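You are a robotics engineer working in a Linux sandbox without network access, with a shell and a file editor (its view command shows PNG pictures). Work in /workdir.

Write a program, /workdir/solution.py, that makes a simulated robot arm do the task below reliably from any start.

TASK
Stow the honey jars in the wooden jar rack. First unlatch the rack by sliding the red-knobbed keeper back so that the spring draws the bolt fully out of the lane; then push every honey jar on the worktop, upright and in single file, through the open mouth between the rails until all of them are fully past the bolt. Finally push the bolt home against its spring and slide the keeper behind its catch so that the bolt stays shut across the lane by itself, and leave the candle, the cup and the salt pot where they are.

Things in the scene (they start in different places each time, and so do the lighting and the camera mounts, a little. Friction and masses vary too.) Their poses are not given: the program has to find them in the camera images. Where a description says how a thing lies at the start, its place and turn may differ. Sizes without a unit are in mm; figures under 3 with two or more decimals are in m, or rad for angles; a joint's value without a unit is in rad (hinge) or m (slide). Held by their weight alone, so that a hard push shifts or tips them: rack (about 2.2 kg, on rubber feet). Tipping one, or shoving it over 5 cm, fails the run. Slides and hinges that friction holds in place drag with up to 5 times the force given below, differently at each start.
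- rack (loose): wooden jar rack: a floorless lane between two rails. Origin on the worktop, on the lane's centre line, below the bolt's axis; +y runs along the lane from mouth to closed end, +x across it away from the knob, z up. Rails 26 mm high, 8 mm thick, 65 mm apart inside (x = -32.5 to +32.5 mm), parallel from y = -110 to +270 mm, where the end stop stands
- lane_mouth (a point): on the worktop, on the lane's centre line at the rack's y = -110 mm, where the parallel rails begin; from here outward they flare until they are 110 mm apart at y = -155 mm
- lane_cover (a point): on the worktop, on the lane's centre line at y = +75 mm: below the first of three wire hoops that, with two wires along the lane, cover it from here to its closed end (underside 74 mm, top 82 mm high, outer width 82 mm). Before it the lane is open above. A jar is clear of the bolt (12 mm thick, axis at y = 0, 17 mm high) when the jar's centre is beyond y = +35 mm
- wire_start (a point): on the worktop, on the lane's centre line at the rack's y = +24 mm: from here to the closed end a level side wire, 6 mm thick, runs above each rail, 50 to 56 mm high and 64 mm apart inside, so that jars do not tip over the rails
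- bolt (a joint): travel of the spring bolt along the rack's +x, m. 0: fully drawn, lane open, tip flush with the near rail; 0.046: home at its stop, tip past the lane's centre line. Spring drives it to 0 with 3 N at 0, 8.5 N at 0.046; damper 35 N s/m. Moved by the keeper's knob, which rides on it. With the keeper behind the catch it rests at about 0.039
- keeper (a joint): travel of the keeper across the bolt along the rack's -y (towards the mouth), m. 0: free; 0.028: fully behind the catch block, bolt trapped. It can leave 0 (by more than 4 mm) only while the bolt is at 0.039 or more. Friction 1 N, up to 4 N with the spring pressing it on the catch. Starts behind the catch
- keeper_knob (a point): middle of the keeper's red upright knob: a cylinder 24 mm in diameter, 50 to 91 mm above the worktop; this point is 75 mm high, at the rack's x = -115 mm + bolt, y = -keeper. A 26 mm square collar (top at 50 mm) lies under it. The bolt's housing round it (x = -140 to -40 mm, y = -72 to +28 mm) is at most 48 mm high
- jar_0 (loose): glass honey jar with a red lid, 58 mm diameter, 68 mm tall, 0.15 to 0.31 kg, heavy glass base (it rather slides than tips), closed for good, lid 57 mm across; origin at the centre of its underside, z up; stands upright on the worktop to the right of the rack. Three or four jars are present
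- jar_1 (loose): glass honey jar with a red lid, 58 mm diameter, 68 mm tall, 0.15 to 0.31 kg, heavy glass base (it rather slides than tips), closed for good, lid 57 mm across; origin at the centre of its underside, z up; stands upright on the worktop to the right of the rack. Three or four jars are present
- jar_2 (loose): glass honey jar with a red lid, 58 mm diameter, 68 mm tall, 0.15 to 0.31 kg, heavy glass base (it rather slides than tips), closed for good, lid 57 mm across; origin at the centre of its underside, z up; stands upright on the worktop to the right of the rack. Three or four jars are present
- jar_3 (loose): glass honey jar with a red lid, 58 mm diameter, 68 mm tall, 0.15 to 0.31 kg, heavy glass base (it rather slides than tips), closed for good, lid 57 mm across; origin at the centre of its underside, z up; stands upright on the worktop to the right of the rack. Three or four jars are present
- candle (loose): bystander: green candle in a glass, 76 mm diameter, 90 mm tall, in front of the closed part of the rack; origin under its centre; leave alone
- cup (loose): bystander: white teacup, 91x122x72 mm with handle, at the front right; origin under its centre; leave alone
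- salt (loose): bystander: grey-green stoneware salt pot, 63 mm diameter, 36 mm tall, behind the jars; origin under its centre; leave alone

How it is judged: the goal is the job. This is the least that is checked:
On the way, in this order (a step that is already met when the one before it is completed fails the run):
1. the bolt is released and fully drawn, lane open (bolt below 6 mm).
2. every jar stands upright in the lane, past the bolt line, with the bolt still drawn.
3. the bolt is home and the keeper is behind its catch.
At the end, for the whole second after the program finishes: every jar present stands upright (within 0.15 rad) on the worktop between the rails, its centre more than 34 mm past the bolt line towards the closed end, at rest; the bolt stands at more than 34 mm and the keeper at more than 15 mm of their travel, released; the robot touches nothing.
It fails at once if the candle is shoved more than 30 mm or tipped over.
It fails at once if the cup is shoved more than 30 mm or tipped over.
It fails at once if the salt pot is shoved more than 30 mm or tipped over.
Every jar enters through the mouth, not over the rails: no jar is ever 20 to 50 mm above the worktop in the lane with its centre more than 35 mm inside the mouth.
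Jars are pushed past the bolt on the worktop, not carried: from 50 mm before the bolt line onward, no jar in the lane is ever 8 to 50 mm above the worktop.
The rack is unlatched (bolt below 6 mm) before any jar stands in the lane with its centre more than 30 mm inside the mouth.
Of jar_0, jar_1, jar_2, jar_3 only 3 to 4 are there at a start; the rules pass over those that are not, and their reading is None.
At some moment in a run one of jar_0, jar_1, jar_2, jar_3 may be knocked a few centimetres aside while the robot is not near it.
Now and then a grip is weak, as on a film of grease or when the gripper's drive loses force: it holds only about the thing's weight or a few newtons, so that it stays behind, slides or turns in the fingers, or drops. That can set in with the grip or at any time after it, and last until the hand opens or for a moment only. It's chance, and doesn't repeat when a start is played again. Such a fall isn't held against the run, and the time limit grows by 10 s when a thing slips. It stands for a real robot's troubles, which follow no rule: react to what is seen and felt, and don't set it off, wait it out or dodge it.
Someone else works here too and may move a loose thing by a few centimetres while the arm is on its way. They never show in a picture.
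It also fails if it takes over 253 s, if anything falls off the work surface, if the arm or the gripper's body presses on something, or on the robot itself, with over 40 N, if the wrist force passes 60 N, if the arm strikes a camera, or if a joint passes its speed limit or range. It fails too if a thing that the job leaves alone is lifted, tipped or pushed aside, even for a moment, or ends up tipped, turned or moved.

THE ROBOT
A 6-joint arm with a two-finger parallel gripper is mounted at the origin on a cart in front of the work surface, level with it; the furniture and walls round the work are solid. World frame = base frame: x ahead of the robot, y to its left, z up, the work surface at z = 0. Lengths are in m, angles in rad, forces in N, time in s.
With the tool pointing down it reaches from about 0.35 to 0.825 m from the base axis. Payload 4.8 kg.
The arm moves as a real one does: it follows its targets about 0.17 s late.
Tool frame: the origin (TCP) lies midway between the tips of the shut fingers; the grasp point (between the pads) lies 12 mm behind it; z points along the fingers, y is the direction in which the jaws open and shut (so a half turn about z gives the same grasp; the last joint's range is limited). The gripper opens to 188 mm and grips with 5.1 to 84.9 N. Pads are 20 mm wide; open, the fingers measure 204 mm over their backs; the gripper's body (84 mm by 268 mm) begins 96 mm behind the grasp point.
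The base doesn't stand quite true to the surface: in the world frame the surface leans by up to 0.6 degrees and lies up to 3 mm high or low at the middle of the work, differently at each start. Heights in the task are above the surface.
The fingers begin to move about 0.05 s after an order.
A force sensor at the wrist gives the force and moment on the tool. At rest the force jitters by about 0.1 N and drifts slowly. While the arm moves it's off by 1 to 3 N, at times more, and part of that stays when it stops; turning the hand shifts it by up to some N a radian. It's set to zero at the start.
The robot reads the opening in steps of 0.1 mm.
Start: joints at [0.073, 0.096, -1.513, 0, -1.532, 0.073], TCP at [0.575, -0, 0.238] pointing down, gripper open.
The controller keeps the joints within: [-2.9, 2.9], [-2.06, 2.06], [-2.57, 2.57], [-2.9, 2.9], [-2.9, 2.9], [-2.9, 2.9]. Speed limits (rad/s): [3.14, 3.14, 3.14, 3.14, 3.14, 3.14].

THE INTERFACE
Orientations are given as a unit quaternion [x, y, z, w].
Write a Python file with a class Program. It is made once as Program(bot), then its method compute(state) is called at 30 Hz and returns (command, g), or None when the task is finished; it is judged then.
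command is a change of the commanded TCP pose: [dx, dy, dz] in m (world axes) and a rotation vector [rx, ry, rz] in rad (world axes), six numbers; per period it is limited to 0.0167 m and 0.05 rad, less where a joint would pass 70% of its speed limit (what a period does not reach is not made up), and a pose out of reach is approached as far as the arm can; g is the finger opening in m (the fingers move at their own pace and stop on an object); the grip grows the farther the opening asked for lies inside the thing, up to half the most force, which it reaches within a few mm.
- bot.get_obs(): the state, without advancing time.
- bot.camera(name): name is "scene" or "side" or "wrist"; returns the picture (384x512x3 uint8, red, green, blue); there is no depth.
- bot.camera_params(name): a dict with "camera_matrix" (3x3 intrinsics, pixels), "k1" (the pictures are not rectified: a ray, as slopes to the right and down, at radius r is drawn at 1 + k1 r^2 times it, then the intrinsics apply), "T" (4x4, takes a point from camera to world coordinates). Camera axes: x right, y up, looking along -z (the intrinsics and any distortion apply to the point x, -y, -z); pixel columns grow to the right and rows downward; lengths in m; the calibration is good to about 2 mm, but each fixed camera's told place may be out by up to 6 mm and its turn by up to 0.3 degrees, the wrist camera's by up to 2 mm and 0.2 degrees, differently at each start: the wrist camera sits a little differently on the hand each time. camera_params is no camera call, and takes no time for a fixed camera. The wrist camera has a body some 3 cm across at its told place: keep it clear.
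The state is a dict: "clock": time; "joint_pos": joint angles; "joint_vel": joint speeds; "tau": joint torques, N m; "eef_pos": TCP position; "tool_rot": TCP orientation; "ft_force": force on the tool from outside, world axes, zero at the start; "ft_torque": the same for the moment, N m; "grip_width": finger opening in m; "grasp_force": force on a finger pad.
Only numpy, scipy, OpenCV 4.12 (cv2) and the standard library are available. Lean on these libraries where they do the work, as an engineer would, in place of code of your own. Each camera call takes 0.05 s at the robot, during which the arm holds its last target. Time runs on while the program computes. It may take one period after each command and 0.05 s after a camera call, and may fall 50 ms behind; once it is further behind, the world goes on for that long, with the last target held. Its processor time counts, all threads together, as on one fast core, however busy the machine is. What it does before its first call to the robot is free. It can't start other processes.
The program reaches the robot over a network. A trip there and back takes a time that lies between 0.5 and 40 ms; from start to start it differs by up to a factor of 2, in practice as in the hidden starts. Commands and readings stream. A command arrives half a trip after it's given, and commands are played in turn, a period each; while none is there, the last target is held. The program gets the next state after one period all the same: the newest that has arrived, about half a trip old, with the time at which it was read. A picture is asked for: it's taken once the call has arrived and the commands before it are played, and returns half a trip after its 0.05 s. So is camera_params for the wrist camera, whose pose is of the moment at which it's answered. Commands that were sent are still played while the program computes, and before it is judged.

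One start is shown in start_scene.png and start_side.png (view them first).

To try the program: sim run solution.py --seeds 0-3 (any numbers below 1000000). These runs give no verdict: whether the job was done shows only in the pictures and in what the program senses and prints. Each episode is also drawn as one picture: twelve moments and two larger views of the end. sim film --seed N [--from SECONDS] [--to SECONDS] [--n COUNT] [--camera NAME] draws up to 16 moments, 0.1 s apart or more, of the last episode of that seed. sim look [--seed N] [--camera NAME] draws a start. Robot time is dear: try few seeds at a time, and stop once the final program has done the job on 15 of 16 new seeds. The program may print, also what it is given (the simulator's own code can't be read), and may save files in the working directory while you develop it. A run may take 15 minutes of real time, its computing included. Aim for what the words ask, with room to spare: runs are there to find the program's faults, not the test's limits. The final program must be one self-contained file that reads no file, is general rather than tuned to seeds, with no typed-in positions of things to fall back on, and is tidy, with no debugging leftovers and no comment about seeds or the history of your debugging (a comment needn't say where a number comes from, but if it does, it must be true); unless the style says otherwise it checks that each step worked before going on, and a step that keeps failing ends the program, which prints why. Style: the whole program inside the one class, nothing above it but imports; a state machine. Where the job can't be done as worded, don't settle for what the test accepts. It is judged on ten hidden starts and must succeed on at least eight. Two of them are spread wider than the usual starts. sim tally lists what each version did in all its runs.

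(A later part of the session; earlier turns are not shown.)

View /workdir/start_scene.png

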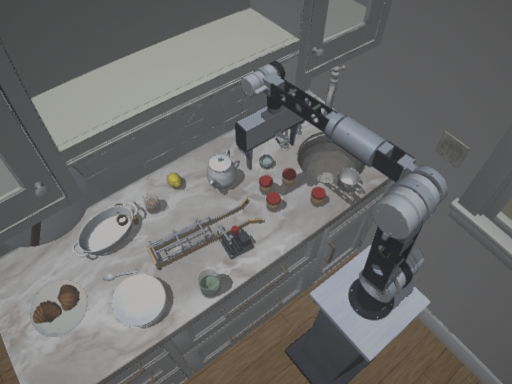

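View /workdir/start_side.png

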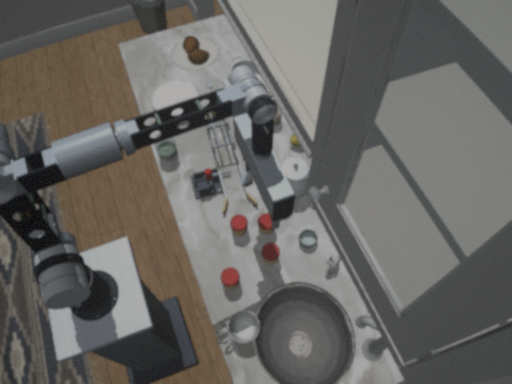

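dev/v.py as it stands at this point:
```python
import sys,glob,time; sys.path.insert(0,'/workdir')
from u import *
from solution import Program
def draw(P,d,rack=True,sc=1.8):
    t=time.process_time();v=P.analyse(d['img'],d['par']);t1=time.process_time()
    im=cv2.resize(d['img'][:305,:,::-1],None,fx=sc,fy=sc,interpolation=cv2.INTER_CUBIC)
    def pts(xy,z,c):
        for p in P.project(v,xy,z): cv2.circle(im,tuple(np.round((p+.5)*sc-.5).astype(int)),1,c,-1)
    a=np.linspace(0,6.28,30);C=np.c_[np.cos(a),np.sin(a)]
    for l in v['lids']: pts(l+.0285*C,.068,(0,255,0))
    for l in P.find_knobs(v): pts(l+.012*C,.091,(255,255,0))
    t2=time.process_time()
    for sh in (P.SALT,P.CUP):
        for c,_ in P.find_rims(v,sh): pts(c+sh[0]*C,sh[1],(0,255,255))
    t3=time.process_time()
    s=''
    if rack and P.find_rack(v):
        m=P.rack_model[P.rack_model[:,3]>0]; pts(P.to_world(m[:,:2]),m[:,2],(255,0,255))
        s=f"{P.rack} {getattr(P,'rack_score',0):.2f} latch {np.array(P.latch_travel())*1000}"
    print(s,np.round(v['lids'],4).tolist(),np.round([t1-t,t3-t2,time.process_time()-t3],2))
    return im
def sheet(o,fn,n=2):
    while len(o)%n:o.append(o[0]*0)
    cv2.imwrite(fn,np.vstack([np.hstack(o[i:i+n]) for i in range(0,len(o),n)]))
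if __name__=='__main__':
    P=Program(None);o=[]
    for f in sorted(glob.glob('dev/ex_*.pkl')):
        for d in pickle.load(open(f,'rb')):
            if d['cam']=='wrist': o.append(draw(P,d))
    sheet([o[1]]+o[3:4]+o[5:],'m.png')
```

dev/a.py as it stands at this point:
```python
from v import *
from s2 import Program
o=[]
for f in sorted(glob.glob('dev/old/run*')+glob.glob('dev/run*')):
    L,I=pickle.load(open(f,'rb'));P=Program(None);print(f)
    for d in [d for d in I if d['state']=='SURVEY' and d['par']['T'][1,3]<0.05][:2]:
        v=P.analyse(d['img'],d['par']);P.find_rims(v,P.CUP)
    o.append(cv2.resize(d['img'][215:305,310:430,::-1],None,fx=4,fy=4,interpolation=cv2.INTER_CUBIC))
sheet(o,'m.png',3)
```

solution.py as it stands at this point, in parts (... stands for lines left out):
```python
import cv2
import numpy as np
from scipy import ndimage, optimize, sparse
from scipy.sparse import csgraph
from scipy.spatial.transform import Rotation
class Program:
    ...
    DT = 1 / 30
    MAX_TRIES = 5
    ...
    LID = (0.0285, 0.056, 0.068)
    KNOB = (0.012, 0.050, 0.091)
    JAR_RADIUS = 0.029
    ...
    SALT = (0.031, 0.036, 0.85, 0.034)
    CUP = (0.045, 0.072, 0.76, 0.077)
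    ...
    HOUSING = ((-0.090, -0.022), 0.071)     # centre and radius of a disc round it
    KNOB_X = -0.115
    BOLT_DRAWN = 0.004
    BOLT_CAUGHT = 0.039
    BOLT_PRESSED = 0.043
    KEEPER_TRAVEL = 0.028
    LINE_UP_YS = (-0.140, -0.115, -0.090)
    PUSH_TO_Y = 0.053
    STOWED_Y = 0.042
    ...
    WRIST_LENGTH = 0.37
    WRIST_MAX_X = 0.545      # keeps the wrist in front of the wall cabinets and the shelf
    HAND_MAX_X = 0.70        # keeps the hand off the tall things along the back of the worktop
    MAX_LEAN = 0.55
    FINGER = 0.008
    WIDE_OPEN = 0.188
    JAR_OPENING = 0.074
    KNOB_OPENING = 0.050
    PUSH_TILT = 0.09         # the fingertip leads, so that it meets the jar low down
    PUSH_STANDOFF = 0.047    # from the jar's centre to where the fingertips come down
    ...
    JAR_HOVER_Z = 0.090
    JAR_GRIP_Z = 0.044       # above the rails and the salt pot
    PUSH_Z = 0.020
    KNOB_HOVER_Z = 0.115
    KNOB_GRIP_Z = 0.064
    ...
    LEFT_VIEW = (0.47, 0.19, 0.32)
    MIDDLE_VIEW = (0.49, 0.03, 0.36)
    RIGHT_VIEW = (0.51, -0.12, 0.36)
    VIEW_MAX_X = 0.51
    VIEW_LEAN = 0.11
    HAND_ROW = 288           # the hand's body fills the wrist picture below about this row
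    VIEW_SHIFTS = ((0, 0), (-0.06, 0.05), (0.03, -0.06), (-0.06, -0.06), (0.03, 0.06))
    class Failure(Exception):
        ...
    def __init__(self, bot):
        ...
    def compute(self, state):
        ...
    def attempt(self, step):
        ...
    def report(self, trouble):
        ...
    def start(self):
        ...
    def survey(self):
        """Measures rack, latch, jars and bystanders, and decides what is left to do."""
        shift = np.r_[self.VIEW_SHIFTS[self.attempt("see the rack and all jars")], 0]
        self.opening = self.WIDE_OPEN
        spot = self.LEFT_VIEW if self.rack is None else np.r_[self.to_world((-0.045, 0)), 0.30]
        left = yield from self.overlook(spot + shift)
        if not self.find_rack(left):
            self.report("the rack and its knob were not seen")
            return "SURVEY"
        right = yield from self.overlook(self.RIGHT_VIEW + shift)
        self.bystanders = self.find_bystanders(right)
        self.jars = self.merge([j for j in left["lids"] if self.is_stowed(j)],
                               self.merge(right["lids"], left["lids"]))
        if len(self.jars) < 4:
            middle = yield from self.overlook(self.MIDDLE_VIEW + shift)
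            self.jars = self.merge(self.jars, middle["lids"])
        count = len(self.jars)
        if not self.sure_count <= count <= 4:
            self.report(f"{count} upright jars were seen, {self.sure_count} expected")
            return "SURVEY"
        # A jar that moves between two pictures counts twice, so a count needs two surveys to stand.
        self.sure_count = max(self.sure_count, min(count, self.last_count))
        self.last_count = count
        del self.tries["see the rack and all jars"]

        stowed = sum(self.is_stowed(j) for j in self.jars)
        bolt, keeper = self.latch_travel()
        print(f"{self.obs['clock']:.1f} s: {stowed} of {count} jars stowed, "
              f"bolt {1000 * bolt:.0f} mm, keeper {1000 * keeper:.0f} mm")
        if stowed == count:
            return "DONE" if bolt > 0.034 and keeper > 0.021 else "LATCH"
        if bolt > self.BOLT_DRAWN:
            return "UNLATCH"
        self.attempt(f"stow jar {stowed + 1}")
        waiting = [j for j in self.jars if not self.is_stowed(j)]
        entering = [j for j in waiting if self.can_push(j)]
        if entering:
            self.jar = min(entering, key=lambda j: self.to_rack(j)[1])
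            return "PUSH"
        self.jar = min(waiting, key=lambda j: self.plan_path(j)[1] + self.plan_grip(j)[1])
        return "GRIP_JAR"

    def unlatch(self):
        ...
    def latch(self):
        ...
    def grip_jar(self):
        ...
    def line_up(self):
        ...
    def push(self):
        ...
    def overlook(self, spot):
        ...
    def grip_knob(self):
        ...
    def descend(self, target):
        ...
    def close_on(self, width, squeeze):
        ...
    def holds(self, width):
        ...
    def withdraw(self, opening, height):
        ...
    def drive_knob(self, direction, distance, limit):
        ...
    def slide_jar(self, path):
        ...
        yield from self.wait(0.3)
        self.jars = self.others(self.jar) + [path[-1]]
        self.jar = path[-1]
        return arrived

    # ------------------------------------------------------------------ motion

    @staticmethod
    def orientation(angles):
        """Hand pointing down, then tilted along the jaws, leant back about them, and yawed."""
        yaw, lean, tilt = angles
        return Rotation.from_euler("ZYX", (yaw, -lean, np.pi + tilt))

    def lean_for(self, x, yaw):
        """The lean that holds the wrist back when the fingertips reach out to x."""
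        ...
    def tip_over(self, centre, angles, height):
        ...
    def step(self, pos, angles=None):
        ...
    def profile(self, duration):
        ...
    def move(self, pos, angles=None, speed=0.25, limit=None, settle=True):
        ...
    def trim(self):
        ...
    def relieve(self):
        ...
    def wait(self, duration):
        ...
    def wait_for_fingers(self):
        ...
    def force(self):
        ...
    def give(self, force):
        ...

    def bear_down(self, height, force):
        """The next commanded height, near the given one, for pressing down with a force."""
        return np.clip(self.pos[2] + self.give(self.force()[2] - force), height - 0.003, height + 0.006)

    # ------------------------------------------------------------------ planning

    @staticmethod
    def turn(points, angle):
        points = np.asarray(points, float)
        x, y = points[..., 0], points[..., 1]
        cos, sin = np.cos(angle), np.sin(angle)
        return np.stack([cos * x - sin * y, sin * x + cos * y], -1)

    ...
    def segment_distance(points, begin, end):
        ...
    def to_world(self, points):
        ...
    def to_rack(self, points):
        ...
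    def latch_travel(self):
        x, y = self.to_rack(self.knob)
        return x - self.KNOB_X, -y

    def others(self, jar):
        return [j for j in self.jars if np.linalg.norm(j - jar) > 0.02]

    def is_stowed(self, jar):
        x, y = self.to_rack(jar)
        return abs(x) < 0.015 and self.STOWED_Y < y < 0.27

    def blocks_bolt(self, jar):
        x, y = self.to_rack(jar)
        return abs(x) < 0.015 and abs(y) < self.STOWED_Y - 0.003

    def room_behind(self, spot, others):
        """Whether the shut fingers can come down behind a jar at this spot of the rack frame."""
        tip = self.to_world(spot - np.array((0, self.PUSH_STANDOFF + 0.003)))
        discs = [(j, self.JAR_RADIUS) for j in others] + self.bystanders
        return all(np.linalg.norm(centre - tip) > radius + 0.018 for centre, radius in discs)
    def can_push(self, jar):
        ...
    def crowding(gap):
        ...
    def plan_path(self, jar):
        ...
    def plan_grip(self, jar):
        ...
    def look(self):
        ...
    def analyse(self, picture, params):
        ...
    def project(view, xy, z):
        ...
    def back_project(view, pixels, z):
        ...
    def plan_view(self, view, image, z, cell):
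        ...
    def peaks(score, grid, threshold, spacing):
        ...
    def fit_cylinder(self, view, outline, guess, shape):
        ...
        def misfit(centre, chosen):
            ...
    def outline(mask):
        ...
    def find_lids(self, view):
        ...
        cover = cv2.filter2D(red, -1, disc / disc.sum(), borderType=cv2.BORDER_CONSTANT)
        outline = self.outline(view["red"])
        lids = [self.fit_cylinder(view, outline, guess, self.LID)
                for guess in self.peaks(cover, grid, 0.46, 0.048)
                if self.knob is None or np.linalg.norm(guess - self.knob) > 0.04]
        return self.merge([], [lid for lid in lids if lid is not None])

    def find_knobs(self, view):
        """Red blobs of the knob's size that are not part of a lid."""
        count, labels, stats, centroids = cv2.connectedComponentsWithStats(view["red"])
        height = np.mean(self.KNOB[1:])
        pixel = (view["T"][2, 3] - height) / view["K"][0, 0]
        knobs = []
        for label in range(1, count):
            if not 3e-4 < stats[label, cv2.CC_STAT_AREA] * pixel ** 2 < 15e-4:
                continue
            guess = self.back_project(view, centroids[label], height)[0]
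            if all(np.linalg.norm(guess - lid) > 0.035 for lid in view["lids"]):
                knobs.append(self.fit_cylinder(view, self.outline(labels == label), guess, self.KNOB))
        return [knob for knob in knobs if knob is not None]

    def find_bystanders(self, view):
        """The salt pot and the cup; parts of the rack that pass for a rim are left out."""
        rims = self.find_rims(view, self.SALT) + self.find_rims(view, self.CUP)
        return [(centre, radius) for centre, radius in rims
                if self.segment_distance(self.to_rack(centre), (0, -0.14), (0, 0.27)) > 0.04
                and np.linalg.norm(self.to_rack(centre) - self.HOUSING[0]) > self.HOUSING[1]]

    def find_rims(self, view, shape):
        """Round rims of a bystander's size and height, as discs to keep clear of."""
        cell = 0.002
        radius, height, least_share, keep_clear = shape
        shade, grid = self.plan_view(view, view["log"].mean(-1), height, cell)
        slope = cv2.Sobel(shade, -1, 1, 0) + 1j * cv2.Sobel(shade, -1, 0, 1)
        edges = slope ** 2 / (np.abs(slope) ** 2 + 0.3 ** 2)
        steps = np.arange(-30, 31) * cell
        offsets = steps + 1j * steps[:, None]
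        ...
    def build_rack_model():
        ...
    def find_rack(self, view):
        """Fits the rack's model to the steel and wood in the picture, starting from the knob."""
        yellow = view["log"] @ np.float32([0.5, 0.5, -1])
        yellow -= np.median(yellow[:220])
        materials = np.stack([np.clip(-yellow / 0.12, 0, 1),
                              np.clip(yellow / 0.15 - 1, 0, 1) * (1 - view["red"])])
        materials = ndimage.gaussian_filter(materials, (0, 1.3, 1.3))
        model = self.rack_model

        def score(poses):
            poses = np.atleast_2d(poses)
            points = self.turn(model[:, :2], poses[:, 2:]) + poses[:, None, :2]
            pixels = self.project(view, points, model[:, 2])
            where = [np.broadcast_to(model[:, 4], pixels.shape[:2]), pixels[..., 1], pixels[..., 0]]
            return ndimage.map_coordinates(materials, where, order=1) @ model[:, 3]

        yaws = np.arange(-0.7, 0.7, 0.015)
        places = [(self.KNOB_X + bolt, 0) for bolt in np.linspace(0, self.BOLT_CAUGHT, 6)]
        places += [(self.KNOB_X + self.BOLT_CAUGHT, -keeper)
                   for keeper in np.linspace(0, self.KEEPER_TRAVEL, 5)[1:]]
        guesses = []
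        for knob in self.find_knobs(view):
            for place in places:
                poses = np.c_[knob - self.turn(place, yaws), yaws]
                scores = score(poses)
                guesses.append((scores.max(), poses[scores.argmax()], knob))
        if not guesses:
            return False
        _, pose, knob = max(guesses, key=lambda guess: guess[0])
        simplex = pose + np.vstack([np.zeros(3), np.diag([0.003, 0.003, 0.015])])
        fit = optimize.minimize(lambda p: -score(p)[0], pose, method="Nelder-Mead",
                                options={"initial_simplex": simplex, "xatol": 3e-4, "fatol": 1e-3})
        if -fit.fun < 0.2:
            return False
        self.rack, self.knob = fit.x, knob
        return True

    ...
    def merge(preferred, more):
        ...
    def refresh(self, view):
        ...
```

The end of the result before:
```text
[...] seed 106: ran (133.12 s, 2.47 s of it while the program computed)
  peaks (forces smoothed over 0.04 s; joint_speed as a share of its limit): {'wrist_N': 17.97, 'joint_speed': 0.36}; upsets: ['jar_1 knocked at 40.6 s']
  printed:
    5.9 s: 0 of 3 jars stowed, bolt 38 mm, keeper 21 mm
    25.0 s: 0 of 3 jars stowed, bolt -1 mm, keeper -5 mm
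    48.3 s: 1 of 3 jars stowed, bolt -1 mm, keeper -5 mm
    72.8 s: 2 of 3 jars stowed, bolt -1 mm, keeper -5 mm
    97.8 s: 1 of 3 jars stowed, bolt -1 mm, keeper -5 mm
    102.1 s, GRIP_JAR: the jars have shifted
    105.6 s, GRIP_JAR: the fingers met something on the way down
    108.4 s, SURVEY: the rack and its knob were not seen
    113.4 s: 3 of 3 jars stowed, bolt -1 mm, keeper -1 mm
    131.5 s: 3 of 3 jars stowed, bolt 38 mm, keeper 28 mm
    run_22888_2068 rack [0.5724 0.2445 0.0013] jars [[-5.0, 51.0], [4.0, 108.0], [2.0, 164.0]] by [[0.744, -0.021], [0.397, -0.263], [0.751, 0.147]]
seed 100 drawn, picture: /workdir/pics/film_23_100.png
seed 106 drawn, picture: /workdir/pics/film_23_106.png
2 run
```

```bash
cd /workdir; cat > dev/a.py <<'E'
from v import *
L,I=pickle.load(open('dev/run_22888_2068.pkl','rb'));o=[]
for d in [d for d in I if d['state']=='SURVEY' and d['par']['T'][1,3]>0.15]:
    P=Program(None);print(round(d['t']),end=' ');im=draw(P,d)
    if round(d['t']) in (2,93,94,108) or 20<d['t']<23:
        v=P.analyse(d['img'],d['par']);y=v['log']@np.float32([.5,.5,-1]);y-=np.median(y[:220])
        o+=[im,cv2.resize(np.dstack([np.clip(128+y[:305]*500,0,255).astype('u1')]*3),im.shape[1::-1])]
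sheet(o,'m.png')
E
python3 dev/a.py
```

View /workdir/m.png

```text
2 [0.5727 0.2459 0.0025] 0.00 latch [37.6099 21.1315] [[0.4757, -0.0882], [0.628, -0.0233], [0.5398, 0.0309]] [0.05 0.14 0.1 ]
21 [0.5649 0.2447 0.0523] 0.00 latch [-0.9355 -4.9734] [[0.6282, -0.0236], [0.5401, 0.0305], [0.4762, -0.0904]] [0.05 0.1  0.09]
45 [0.5647 0.2447 0.0527] 0.00 latch [-0.9255 -5.0187] [[0.6278, -0.0237], [0.5382, -0.0657], [0.5675, 0.2965]] [0.04 0.1  0.09]
69 [0.5651 0.2448 0.0517] 0.00 latch [-1.1596 -4.8687] [[0.5383, -0.0654], [0.5702, 0.2955], [0.5708, 0.3531]] [0.05 0.1  0.09]
94 [0.5649 0.2447 0.0524] 0.00 latch [-0.7825 -5.1961] [[0.5668, 0.2953], [0.5765, 0.3522], [0.5743, 0.4093]] [0.05 0.1  0.09]
108  [[0.5669, 0.2957], [0.5765, 0.3526], [0.5742, 0.4094]] [0.04 0.09 0.1 ]
110 [0.5719 0.2443 0.0018] 0.00 latch [-0.7502 -0.6529] [[0.5664, 0.2954], [0.5759, 0.3522], [0.5738, 0.4087]] [0.05 0.1  0.09]
128 [0.5724 0.2445 0.0013] 0.00 latch [38.029  27.5611] [[0.5671, 0.2953], [0.5766, 0.352], [0.5745, 0.4089]] [0.05 0.1  0.09]
```

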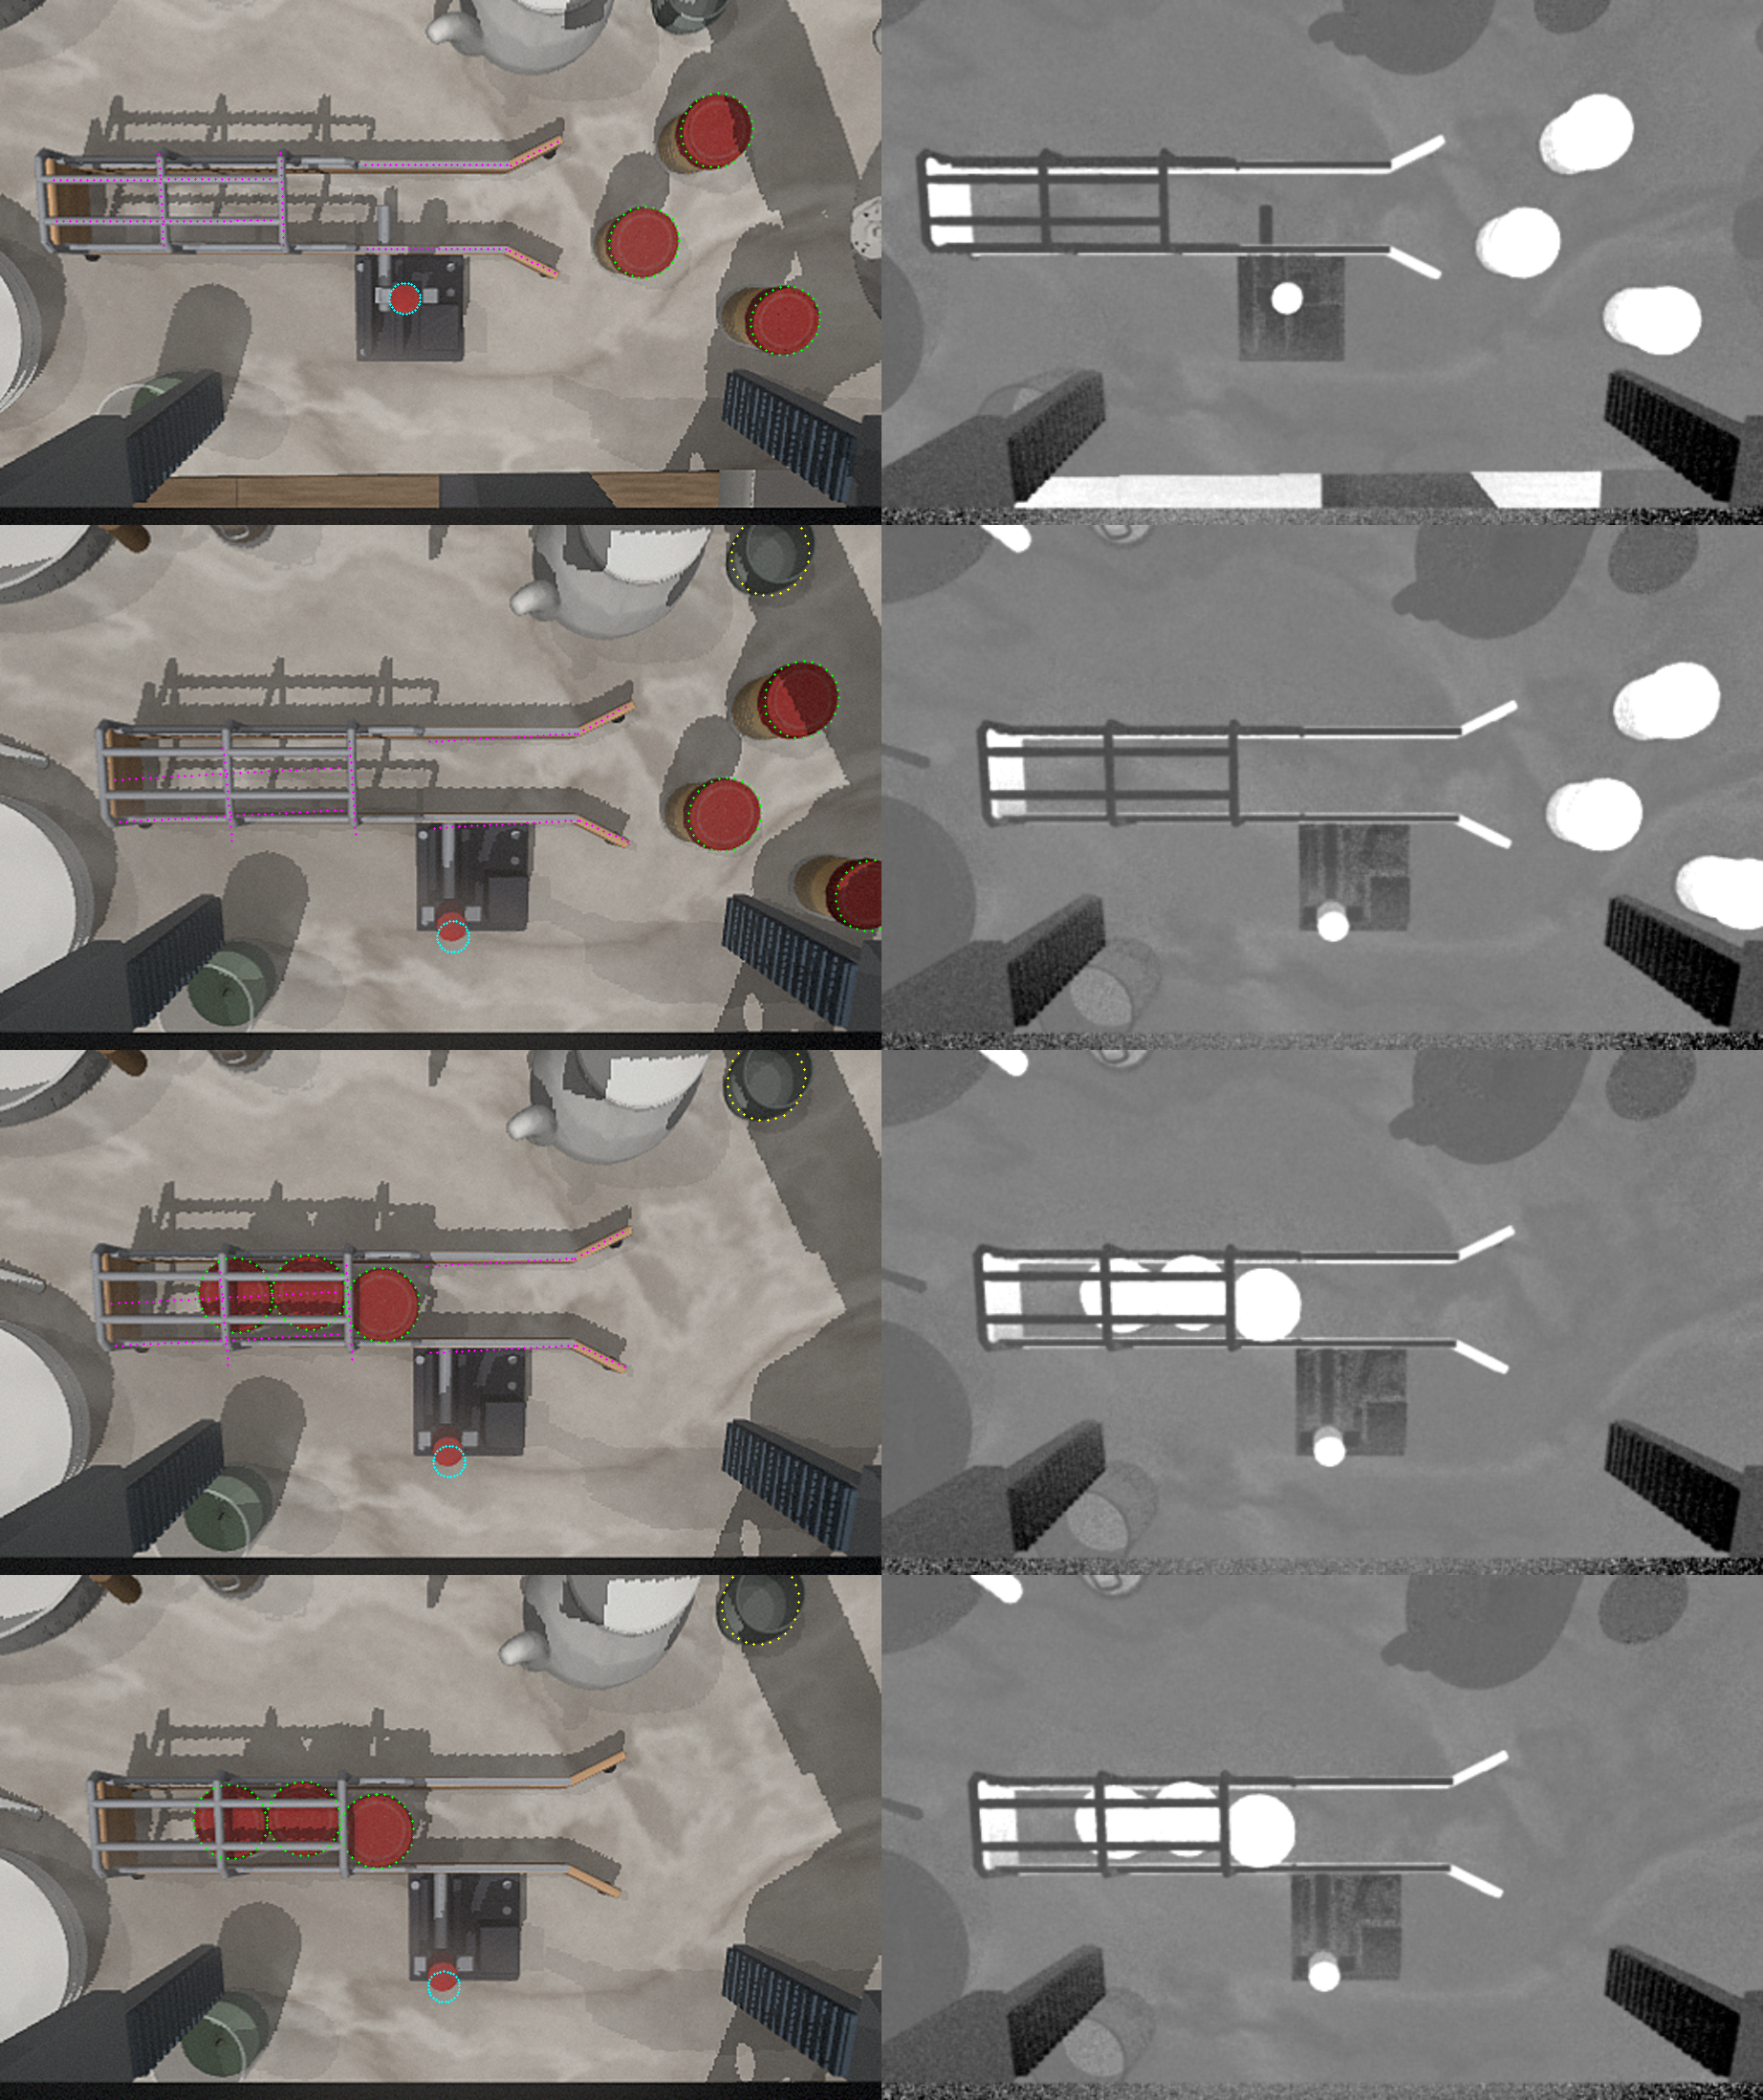

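```bash
cd /workdir && python3 - <<'E'
s=open('solution.py').read()
def rep(a,b):
    global s
    assert s.count(a)==1,a
    s=s.replace(a,b)
a=s.index("    def find_knobs");b=s.index("    def find_bystanders")
s=s[:a]+'''    def find_knobs(self, view):
        """Red blobs of the knob's size that are not part of a lid.

        The knob's dark side may be lost in glare, so only the far edge of its top is fitted.
        """
        radius, _, top = self.KNOB
        count, labels, stats, _ = cv2.connectedComponentsWithStats(view["red"])
        pixel = (view["T"][2, 3] - top) / view["K"][0, 0]
        knobs = []
        for label in range(1, count):
            if not 2.5e-4 < stats[label, cv2.CC_STAT_AREA] * pixel ** 2 < 15e-4:
                continue
            outline = self.outline(labels == label)
            points = self.back_project(view, outline, top)
            middle = points.mean(0)
            if any(np.linalg.norm(middle - lid) < 0.035 for lid in view["lids"]):
                continue
            away = (middle - view["T"][:2, 3]) / np.linalg.norm(middle - view["T"][:2, 3])
            depth = (points - middle) @ away
            far_edge = outline[depth > depth.max() - 1.2 * radius]
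            guess = middle + (depth.max() - radius) * away
            knobs.append(self.fit_cylinder(view, far_edge, guess, (radius, top, top)))
        return [knob for knob in knobs if knob is not None]

'''+s[b:]
a=s.index("        model = self.rack_model\n");b=s.index("    @staticmethod\n    def merge")
s=s[:a]+'''
        def score(poses, model=self.rack_model):
            poses = np.atleast_2d(poses)
            points = self.turn(model[:, :2], poses[:, 2:]) + poses[:, None, :2]
            pixels = self.project(view, points, model[:, 2])
            where = [np.broadcast_to(model[:, 4], pixels.shape[:2]), pixels[..., 1], pixels[..., 0]]
            return ndimage.map_coordinates(materials, where, order=1) @ model[:, 3]

        # The knob is somewhere on its L-shaped track; every place near the track is tried at every yaw.
        yaws = np.arange(-0.6, 0.6, 0.015)
        places = [(self.KNOB_X + bolt, 0) for bolt in np.arange(-0.008, 0.050, 0.004)]
        places += [(self.KNOB_X + self.BOLT_CAUGHT + error, -keeper)
                   for error in np.linspace(-0.008, 0.008, 5) for keeper in (0.009, 0.018, 0.027)]
        guesses = []
        for knob in self.find_knobs(view):
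            for place in places:
                poses = np.c_[knob - self.turn(place, yaws), yaws]
                scores = score(poses, self.rack_model[::4])
                guesses.append((scores.max(), poses[scores.argmax()], knob))
        fits = []
        for _, pose, knob in sorted(guesses, key=lambda guess: -guess[0])[:3]:
            simplex = pose + np.vstack([np.zeros(3), np.diag([0.003, 0.003, 0.015])])
            fit = optimize.minimize(lambda p: -score(p)[0], pose, method="Nelder-Mead",
                                    options={"initial_simplex": simplex, "xatol": 3e-4, "fatol": 1e-3})
            if -fit.fun > 0.3:
                fits.append((-fit.fun, fit.x, knob))
        if fits:
            _, self.rack, self.knob = max(fits, key=lambda fit: fit[0])
        return bool(fits)

'''+s[b:]
rep('''        self.jar = min(waiting, key''','''        loose = [j for j in waiting if not self.is_in_lane(j)]
        if not loose:
            self.report("a jar in the lane cannot be reached")
            return "SURVEY"
        self.jar = min(loose, key''')
rep('''    def is_stowed(self, jar):
        x, y = self.to_rack(jar)
        return abs(x) < 0.015 and self.STOWED_Y < y < 0.27

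    def blocks_bolt(self, jar):
        x, y = self.to_rack(jar)
        return abs(x) < 0.015 and abs(y) < self.STOWED_Y - 0.003
''','''    def is_in_lane(self, jar):
        x, y = self.to_rack(jar)
        return abs(x) < 0.03 and -0.08 < y < 0.27

    def is_stowed(self, jar):
        return self.is_in_lane(jar) and self.to_rack(jar)[1] > self.STOWED_Y

    def blocks_bolt(self, jar):
        return self.is_in_lane(jar) and self.to_rack(jar)[1] < self.STOWED_Y - 0.003
''')
open('solution.py','w').write(s)
E
sed 's/^        if fits:/        self.sc=[round(f[0],2) for f in fits]\n&/' solution.py > dev/s2.py
cat > dev/a.py <<'E'
from v import *
from s2 import Program
for f in sorted(glob.glob('dev/old/run*')+glob.glob('dev/run*')):
    L,I=pickle.load(open(f,'rb'));P=Program(None);print(f)
    for d in I:
        if d['state']=='SURVEY' and d['par']['T'][1,3]>0.12:
            v=P.analyse(d['img'],d['par']);t=time.process_time();ok=P.find_rack(v)
            print('  ',ok,P.rack,P.sc,np.round(np.array(P.latch_travel())*1000,1),round(time.process_time()-t,2))
        elif d['state'] in('LATCH','UNLATCH'):
            v=P.analyse(d['img'],d['par']);print('     close',[np.round((k-P.knob)*1000,1) for k in P.find_knobs(v) if np.linalg.norm(k-P.knob)<.03])
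E
python3 dev/a.py
```

```text
dev/old/run_21516_1382.pkl
   True [ 0.6075  0.1944 -0.1082] [np.float64(0.58), np.float64(0.58), np.float64(0.58)] [38.1 27.7] 0.08
     close [array([-1.2,  0.2])]
   True [ 0.6069  0.1936 -0.105 ] [np.float64(0.61), np.float64(0.61), np.float64(0.61)] [-0.9  0.2] 0.08
   True [ 0.6067  0.1937 -0.1048] [np.float64(0.61), np.float64(0.61), np.float64(0.61)] [-0.9  0.2] 0.09
   True [ 0.6068  0.1937 -0.1048] [np.float64(0.61), np.float64(0.61), np.float64(0.61)] [-0.8  0.2] 0.08
   True [ 0.6068  0.1931 -0.1054] [np.float64(0.61), np.float64(0.61), np.float64(0.61)] [-0.9  0. ] 0.09
   True [ 0.6068  0.1934 -0.1058] [np.float64(0.62), np.float64(0.62), np.float64(0.62)] [-0.9  0.2] 0.09
     close [array([-0.2,  0.6])]
   True [ 0.6086  0.1921 -0.0994] [np.float64(0.61), np.float64(0.61), np.float64(0.61)] [38.2 28.6] 0.09
dev/old/run_21744_1486.pkl
   True [ 0.5991  0.249  -0.0238] [np.float64(0.46), np.float64(0.32), np.float64(0.46)] [38.6 24.5] 0.09
     close [array([-1.1, -1.1])]
   True [ 0.5994  0.2478 -0.0212] [np.float64(0.46), np.float64(0.46)] [-1.1  0.8] 0.09
   True [ 0.599   0.2477 -0.0221] [np.float64(0.46), np.float64(0.46)] [-0.8  0.8] 0.08
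   True [ 0.5989  0.248  -0.0214] [np.float64(0.46), np.float64(0.46)] [-1.   0.8] 0.08
   True [ 0.5989  0.2479 -0.0214] [np.float64(0.46), np.float64(0.46), np.float64(0.46)] [-0.8  0.8] 0.08
     close [array([0.2, 0.4])]
   True [ 0.6042  0.2463 -0.0123] [np.float64(0.45), np.float64(0.45)] [38.2 28.5] 0.09
dev/old/run_21744_1489.pkl
   True [ 0.5482  0.1773 -0.0634] [np.float64(0.49), np.float64(0.3), np.float64(0.49)] [37.9 24. ] 0.08
     close [array([0. , 0.7])]
   True [ 0.5476  0.1765 -0.063 ] [np.float64(0.5), np.float64(0.5), np.float64(0.5)] [-0.1 -0.4] 0.09
   True [ 0.5474  0.1769 -0.0628] [np.float64(0.5), np.float64(0.5), np.float64(0.5)] [-0.1 -0.3] 0.08
   True [ 0.5475  0.1769 -0.0628] [np.float64(0.5), np.float64(0.5), np.float64(0.5)] [-0.1 -0.1] 0.08
   True [ 0.5475  0.1766 -0.063 ] [np.float64(0.5), np.float64(0.5), np.float64(0.5)] [-0.1 -0.3] 0.09
     close [array([0.5, 1.4])]
   True [ 0.5476  0.1765 -0.0625] [np.float64(0.5), np.float64(0.5)] [38.  27.8] 0.09
dev/old/run_21745_1484.pkl
   True [ 0.493   0.2428 -0.0916] [np.float64(0.63), np.float64(0.63)] [39.  22.6] 0.13
     close [array([-0. ,  0.6])]
   True [ 0.4941  0.2426 -0.0903] [np.float64(0.64), np.float64(0.64), np.float64(0.64)] [0.3 0.1] 0.08
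   True [ 0.4939  0.2427 -0.0905] [np.float64(0.63), np.float64(0.63), np.float64(0.63)] [0.3 0.1] 0.08
   True [ 0.4939  0.2426 -0.0909] [np.float64(0.63), np.float64(0.63), np.float64(0.63)] [0.3 0. ] 0.08
   True [ 0.494   0.2424 -0.0904] [np.float64(0.63), np.float64(0.63)] [0.4 0. ] 0.08
     close [array([-0.4,  1. ])]
   True [ 0.4973  0.2403 -0.0825] [np.float64(0.61), np.float64(0.61), np.float64(0.61)] [38.8 27.5] 0.08
dev/old/run_21772_1491.pkl
   True [ 0.5433  0.2879 -0.0452] [np.float64(0.61), np.float64(0.61), np.float64(0.32)] [38.7 23.1] 0.09
     close [array([1. , 0.6])]
   True [ 0.5439  0.2874 -0.0439] [np.float64(0.61), np.float64(0.61), np.float64(0.31)] [0.8 2.2] 0.08
   True [ 0.5437  0.2873 -0.0443] [np.float64(0.61), np.float64(0.61), np.float64(0.31)] [0.7 2.3] 0.09
   True [ 0.5437  0.2874 -0.0441] [np.float64(0.61), np.float64(0.61), np.float64(0.31)] [0.6 2.3] 0.08
   True [ 0.5437  0.2873 -0.0439] [np.float64(0.61), np.float64(0.61), np.float64(0.31)] [0.6 2. ] 0.08
   True [ 0.5437  0.2873 -0.0439] [np.float64(0.6), np.float64(0.6), np.float64(0.31)] [0.7 2.2] 0.08
     close [array([0.1, 1. ])]
   True [ 0.5482  0.2854 -0.0325] [np.float64(0.59), np.float64(0.59), np.float64(0.3)] [38.5 27.7] 0.08
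dev/old/run_22087_1692.pkl
   True [ 0.5991  0.249  -0.0238] [np.float64(0.46), np.float64(0.32), np.float64(0.46)] [38.6 24.5] 0.08
     close [array([-1.1, -1.2])]
   True [ 0.5994  0.2487 -0.0207] [np.float64(0.46), np.float64(0.46)] [-0.9  0.2] 0.09
   True [ 0.5994  0.2481 -0.022 ] [np.float64(0.46), np.float64(0.46)] [-1.   0.2] 0.08
   True [ 0.5992  0.2484 -0.0213] [np.float64(0.46), np.float64(0.46)] [-0.9 -0.1] 0.09
   True [ 0.5992  0.2485 -0.0215] [np.float64(0.46), np.float64(0.46)] [-0.9  0.2] 0.08
     close [array([0.2, 0.3])]
   True [ 0.6     0.2473 -0.0204] [np.float64(0.46), np.float64(0.46)] [38.2 28.1] 0.09
dev/old/run_22089_1695.pkl
   True [ 0.5425  0.1499 -0.0014] [np.float64(0.65), np.float64(0.65), np.float64(0.36)] [38.4 20.2] 0.08
     close [array([0.1, 0.6])]
   True [ 0.5422  0.1497 -0.0021] [np.float64(0.65), np.float64(0.65), np.float64(0.33)] [ 1.1 -0.9] 0.08
   True [ 0.5419  0.15   -0.0009] [np.float64(0.65), np.float64(0.65), np.float64(0.32)] [ 1. -1.] 0.08
   True [ 0.5418  0.1499 -0.0016] [np.float64(0.65), np.float64(0.65), np.float64(0.32)] [ 1.3 -0.9] 0.09
   True [ 0.5418  0.15   -0.0023] [np.float64(0.65), np.float64(0.65), np.float64(0.32)] [ 1.2 -0.9] 0.09
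     close [array([-0.1,  1. ])]
   True [ 0.5419  0.15   -0.0017] [np.float64(0.65), np.float64(0.65), np.float64(0.65)] [38.7 27.1] 0.09
dev/old/run_22115_1696.pkl
   True [ 0.5681  0.2446 -0.0748] [np.float64(0.71), np.float64(0.71), np.float64(0.4)] [38.8 20.8] 0.15
     close [array([0.1, 0.1])]
   True [ 0.5686  0.2443 -0.0748] [np.float64(0.72), np.float64(0.72), np.float64(0.72)] [ 0.3 -0.3] 0.08
   True [ 0.5685  0.2442 -0.0751] [np.float64(0.73), np.float64(0.73), np.float64(0.73)] [ 0.2 -0.4] 0.08
   True [ 0.5685  0.2444 -0.0746] [np.float64(0.72), np.float64(0.72), np.float64(0.72)] [ 0.1 -0.3] 0.09
   True [ 0.5685  0.2443 -0.0747] [np.float64(0.72), np.float64(0.72), np.float64(0.72)] [ 0.2 -0.3] 0.1
   True [ 0.5685  0.2442 -0.0753] [np.float64(0.72), np.float64(0.72), np.float64(0.72)] [ 0.2 -0.2] 0.09
     close [array([0.2, 0.7])]
   True [ 0.5687  0.2438 -0.075 ] [np.float64(0.71), np.float64(0.71), np.float64(0.71)] [38.8 27.4] 0.09
dev/old/run_22131_1697.pkl
   True [0.5768 0.253  0.0783] [np.float64(0.54), np.float64(0.54), np.float64(0.54)] [38.4 25.4] 0.1
     close [array([0.4, 0.3])]
   True [0.5773 0.2528 0.0764] [np.float64(0.57), np.float64(0.57), np.float64(0.57)] [ 0.5 -1.2] 0.09
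   True [0.5773 0.2526 0.0756] [np.float64(0.57), np.float64(0.57), np.float64(0.57)] [ 0.5 -1.3] 0.08
   True [0.5772 0.2527 0.0754] [np.float64(0.57), np.float64(0.57), np.float64(0.57)] [ 0.6 -1.2] 0.09
   True [0.5772 0.2526 0.0755] [np.float64(0.56), np.float64(0.56)] [ 0.7 -1.2] 0.09
   True [0.5772 0.2526 0.0757] [np.float64(0.56), np.float64(0.56), np.float64(0.56)] [ 0.5 -1.3] 0.09
     close [array([-0.3,  0.6])]
   True [0.5772 0.2524 0.0751] [np.float64(0.56), np.float64(0.56)] [38.8 26.5] 0.09
dev/run_22875_2067.pkl
   True [ 0.5972  0.2792 -0.0997] [np.float64(0.49), np.float64(0.49), np.float64(0.49)] [38.4 23.8] 0.09
     close [array([0.9, 1. ])]
   True [ 0.5978  0.2786 -0.1004] [np.float64(0.51), np.float64(0.51)] [ 0.4 -1.1] 0.09
   True [ 0.5977  0.2786 -0.1006] [np.float64(0.51), np.float64(0.51)] [ 0.4 -1.1] 0.09
   True [ 0.5977  0.2784 -0.1006] [np.float64(0.5), np.float64(0.5)] [ 0.4 -1.1] 0.1
   True [ 0.5977  0.2784 -0.101 ] [np.float64(0.5), np.float64(0.5)] [ 0.5 -1.2] 0.09
     close [array([0. , 1.1])]
   True [ 0.5976  0.2784 -0.1009] [np.float64(0.5), np.float64(0.5)] [38.6 26.7] 0.09
dev/run_22888_2068.pkl
   True [0.5727 0.2458 0.0023] [np.float64(0.63), np.float64(0.63), np.float64(0.63)] [37.5 21.1] 0.1
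     close [array([ 0.2, -0.6])]
   True [ 0.5724  0.2449 -0.0002] [np.float64(0.63), np.float64(0.63), np.float64(0.63)] [-0.1 -0.1] 0.09
   True [0.5722 0.2449 0.0017] [np.float64(0.63), np.float64(0.63), np.float64(0.63)] [-0.2 -0.3] 0.09
   True [0.5723 0.2449 0.0016] [np.float64(0.63), np.float64(0.63), np.float64(0.63)] [-0.3 -0.3] 0.09
   True [0.5722 0.245  0.0017] [np.float64(0.63), np.float64(0.63), np.float64(0.63)] [ 0.  -0.3] 0.09
   True [0.5722 0.245  0.0016] [np.float64(0.63), np.float64(0.63), np.float64(0.63)] [ 0.1 -0.5] 0.09
   True [0.5719 0.2443 0.0022] [np.float64(0.62), np.float64(0.62), np.float64(0.36)] [-0.6 -0.9] 0.09
     close [array([1.4, 1. ])]
   True [0.5725 0.2445 0.0014] [np.float64(0.63), np.float64(0.63), np.float64(0.63)] [38.1 27.6] 0.08
```

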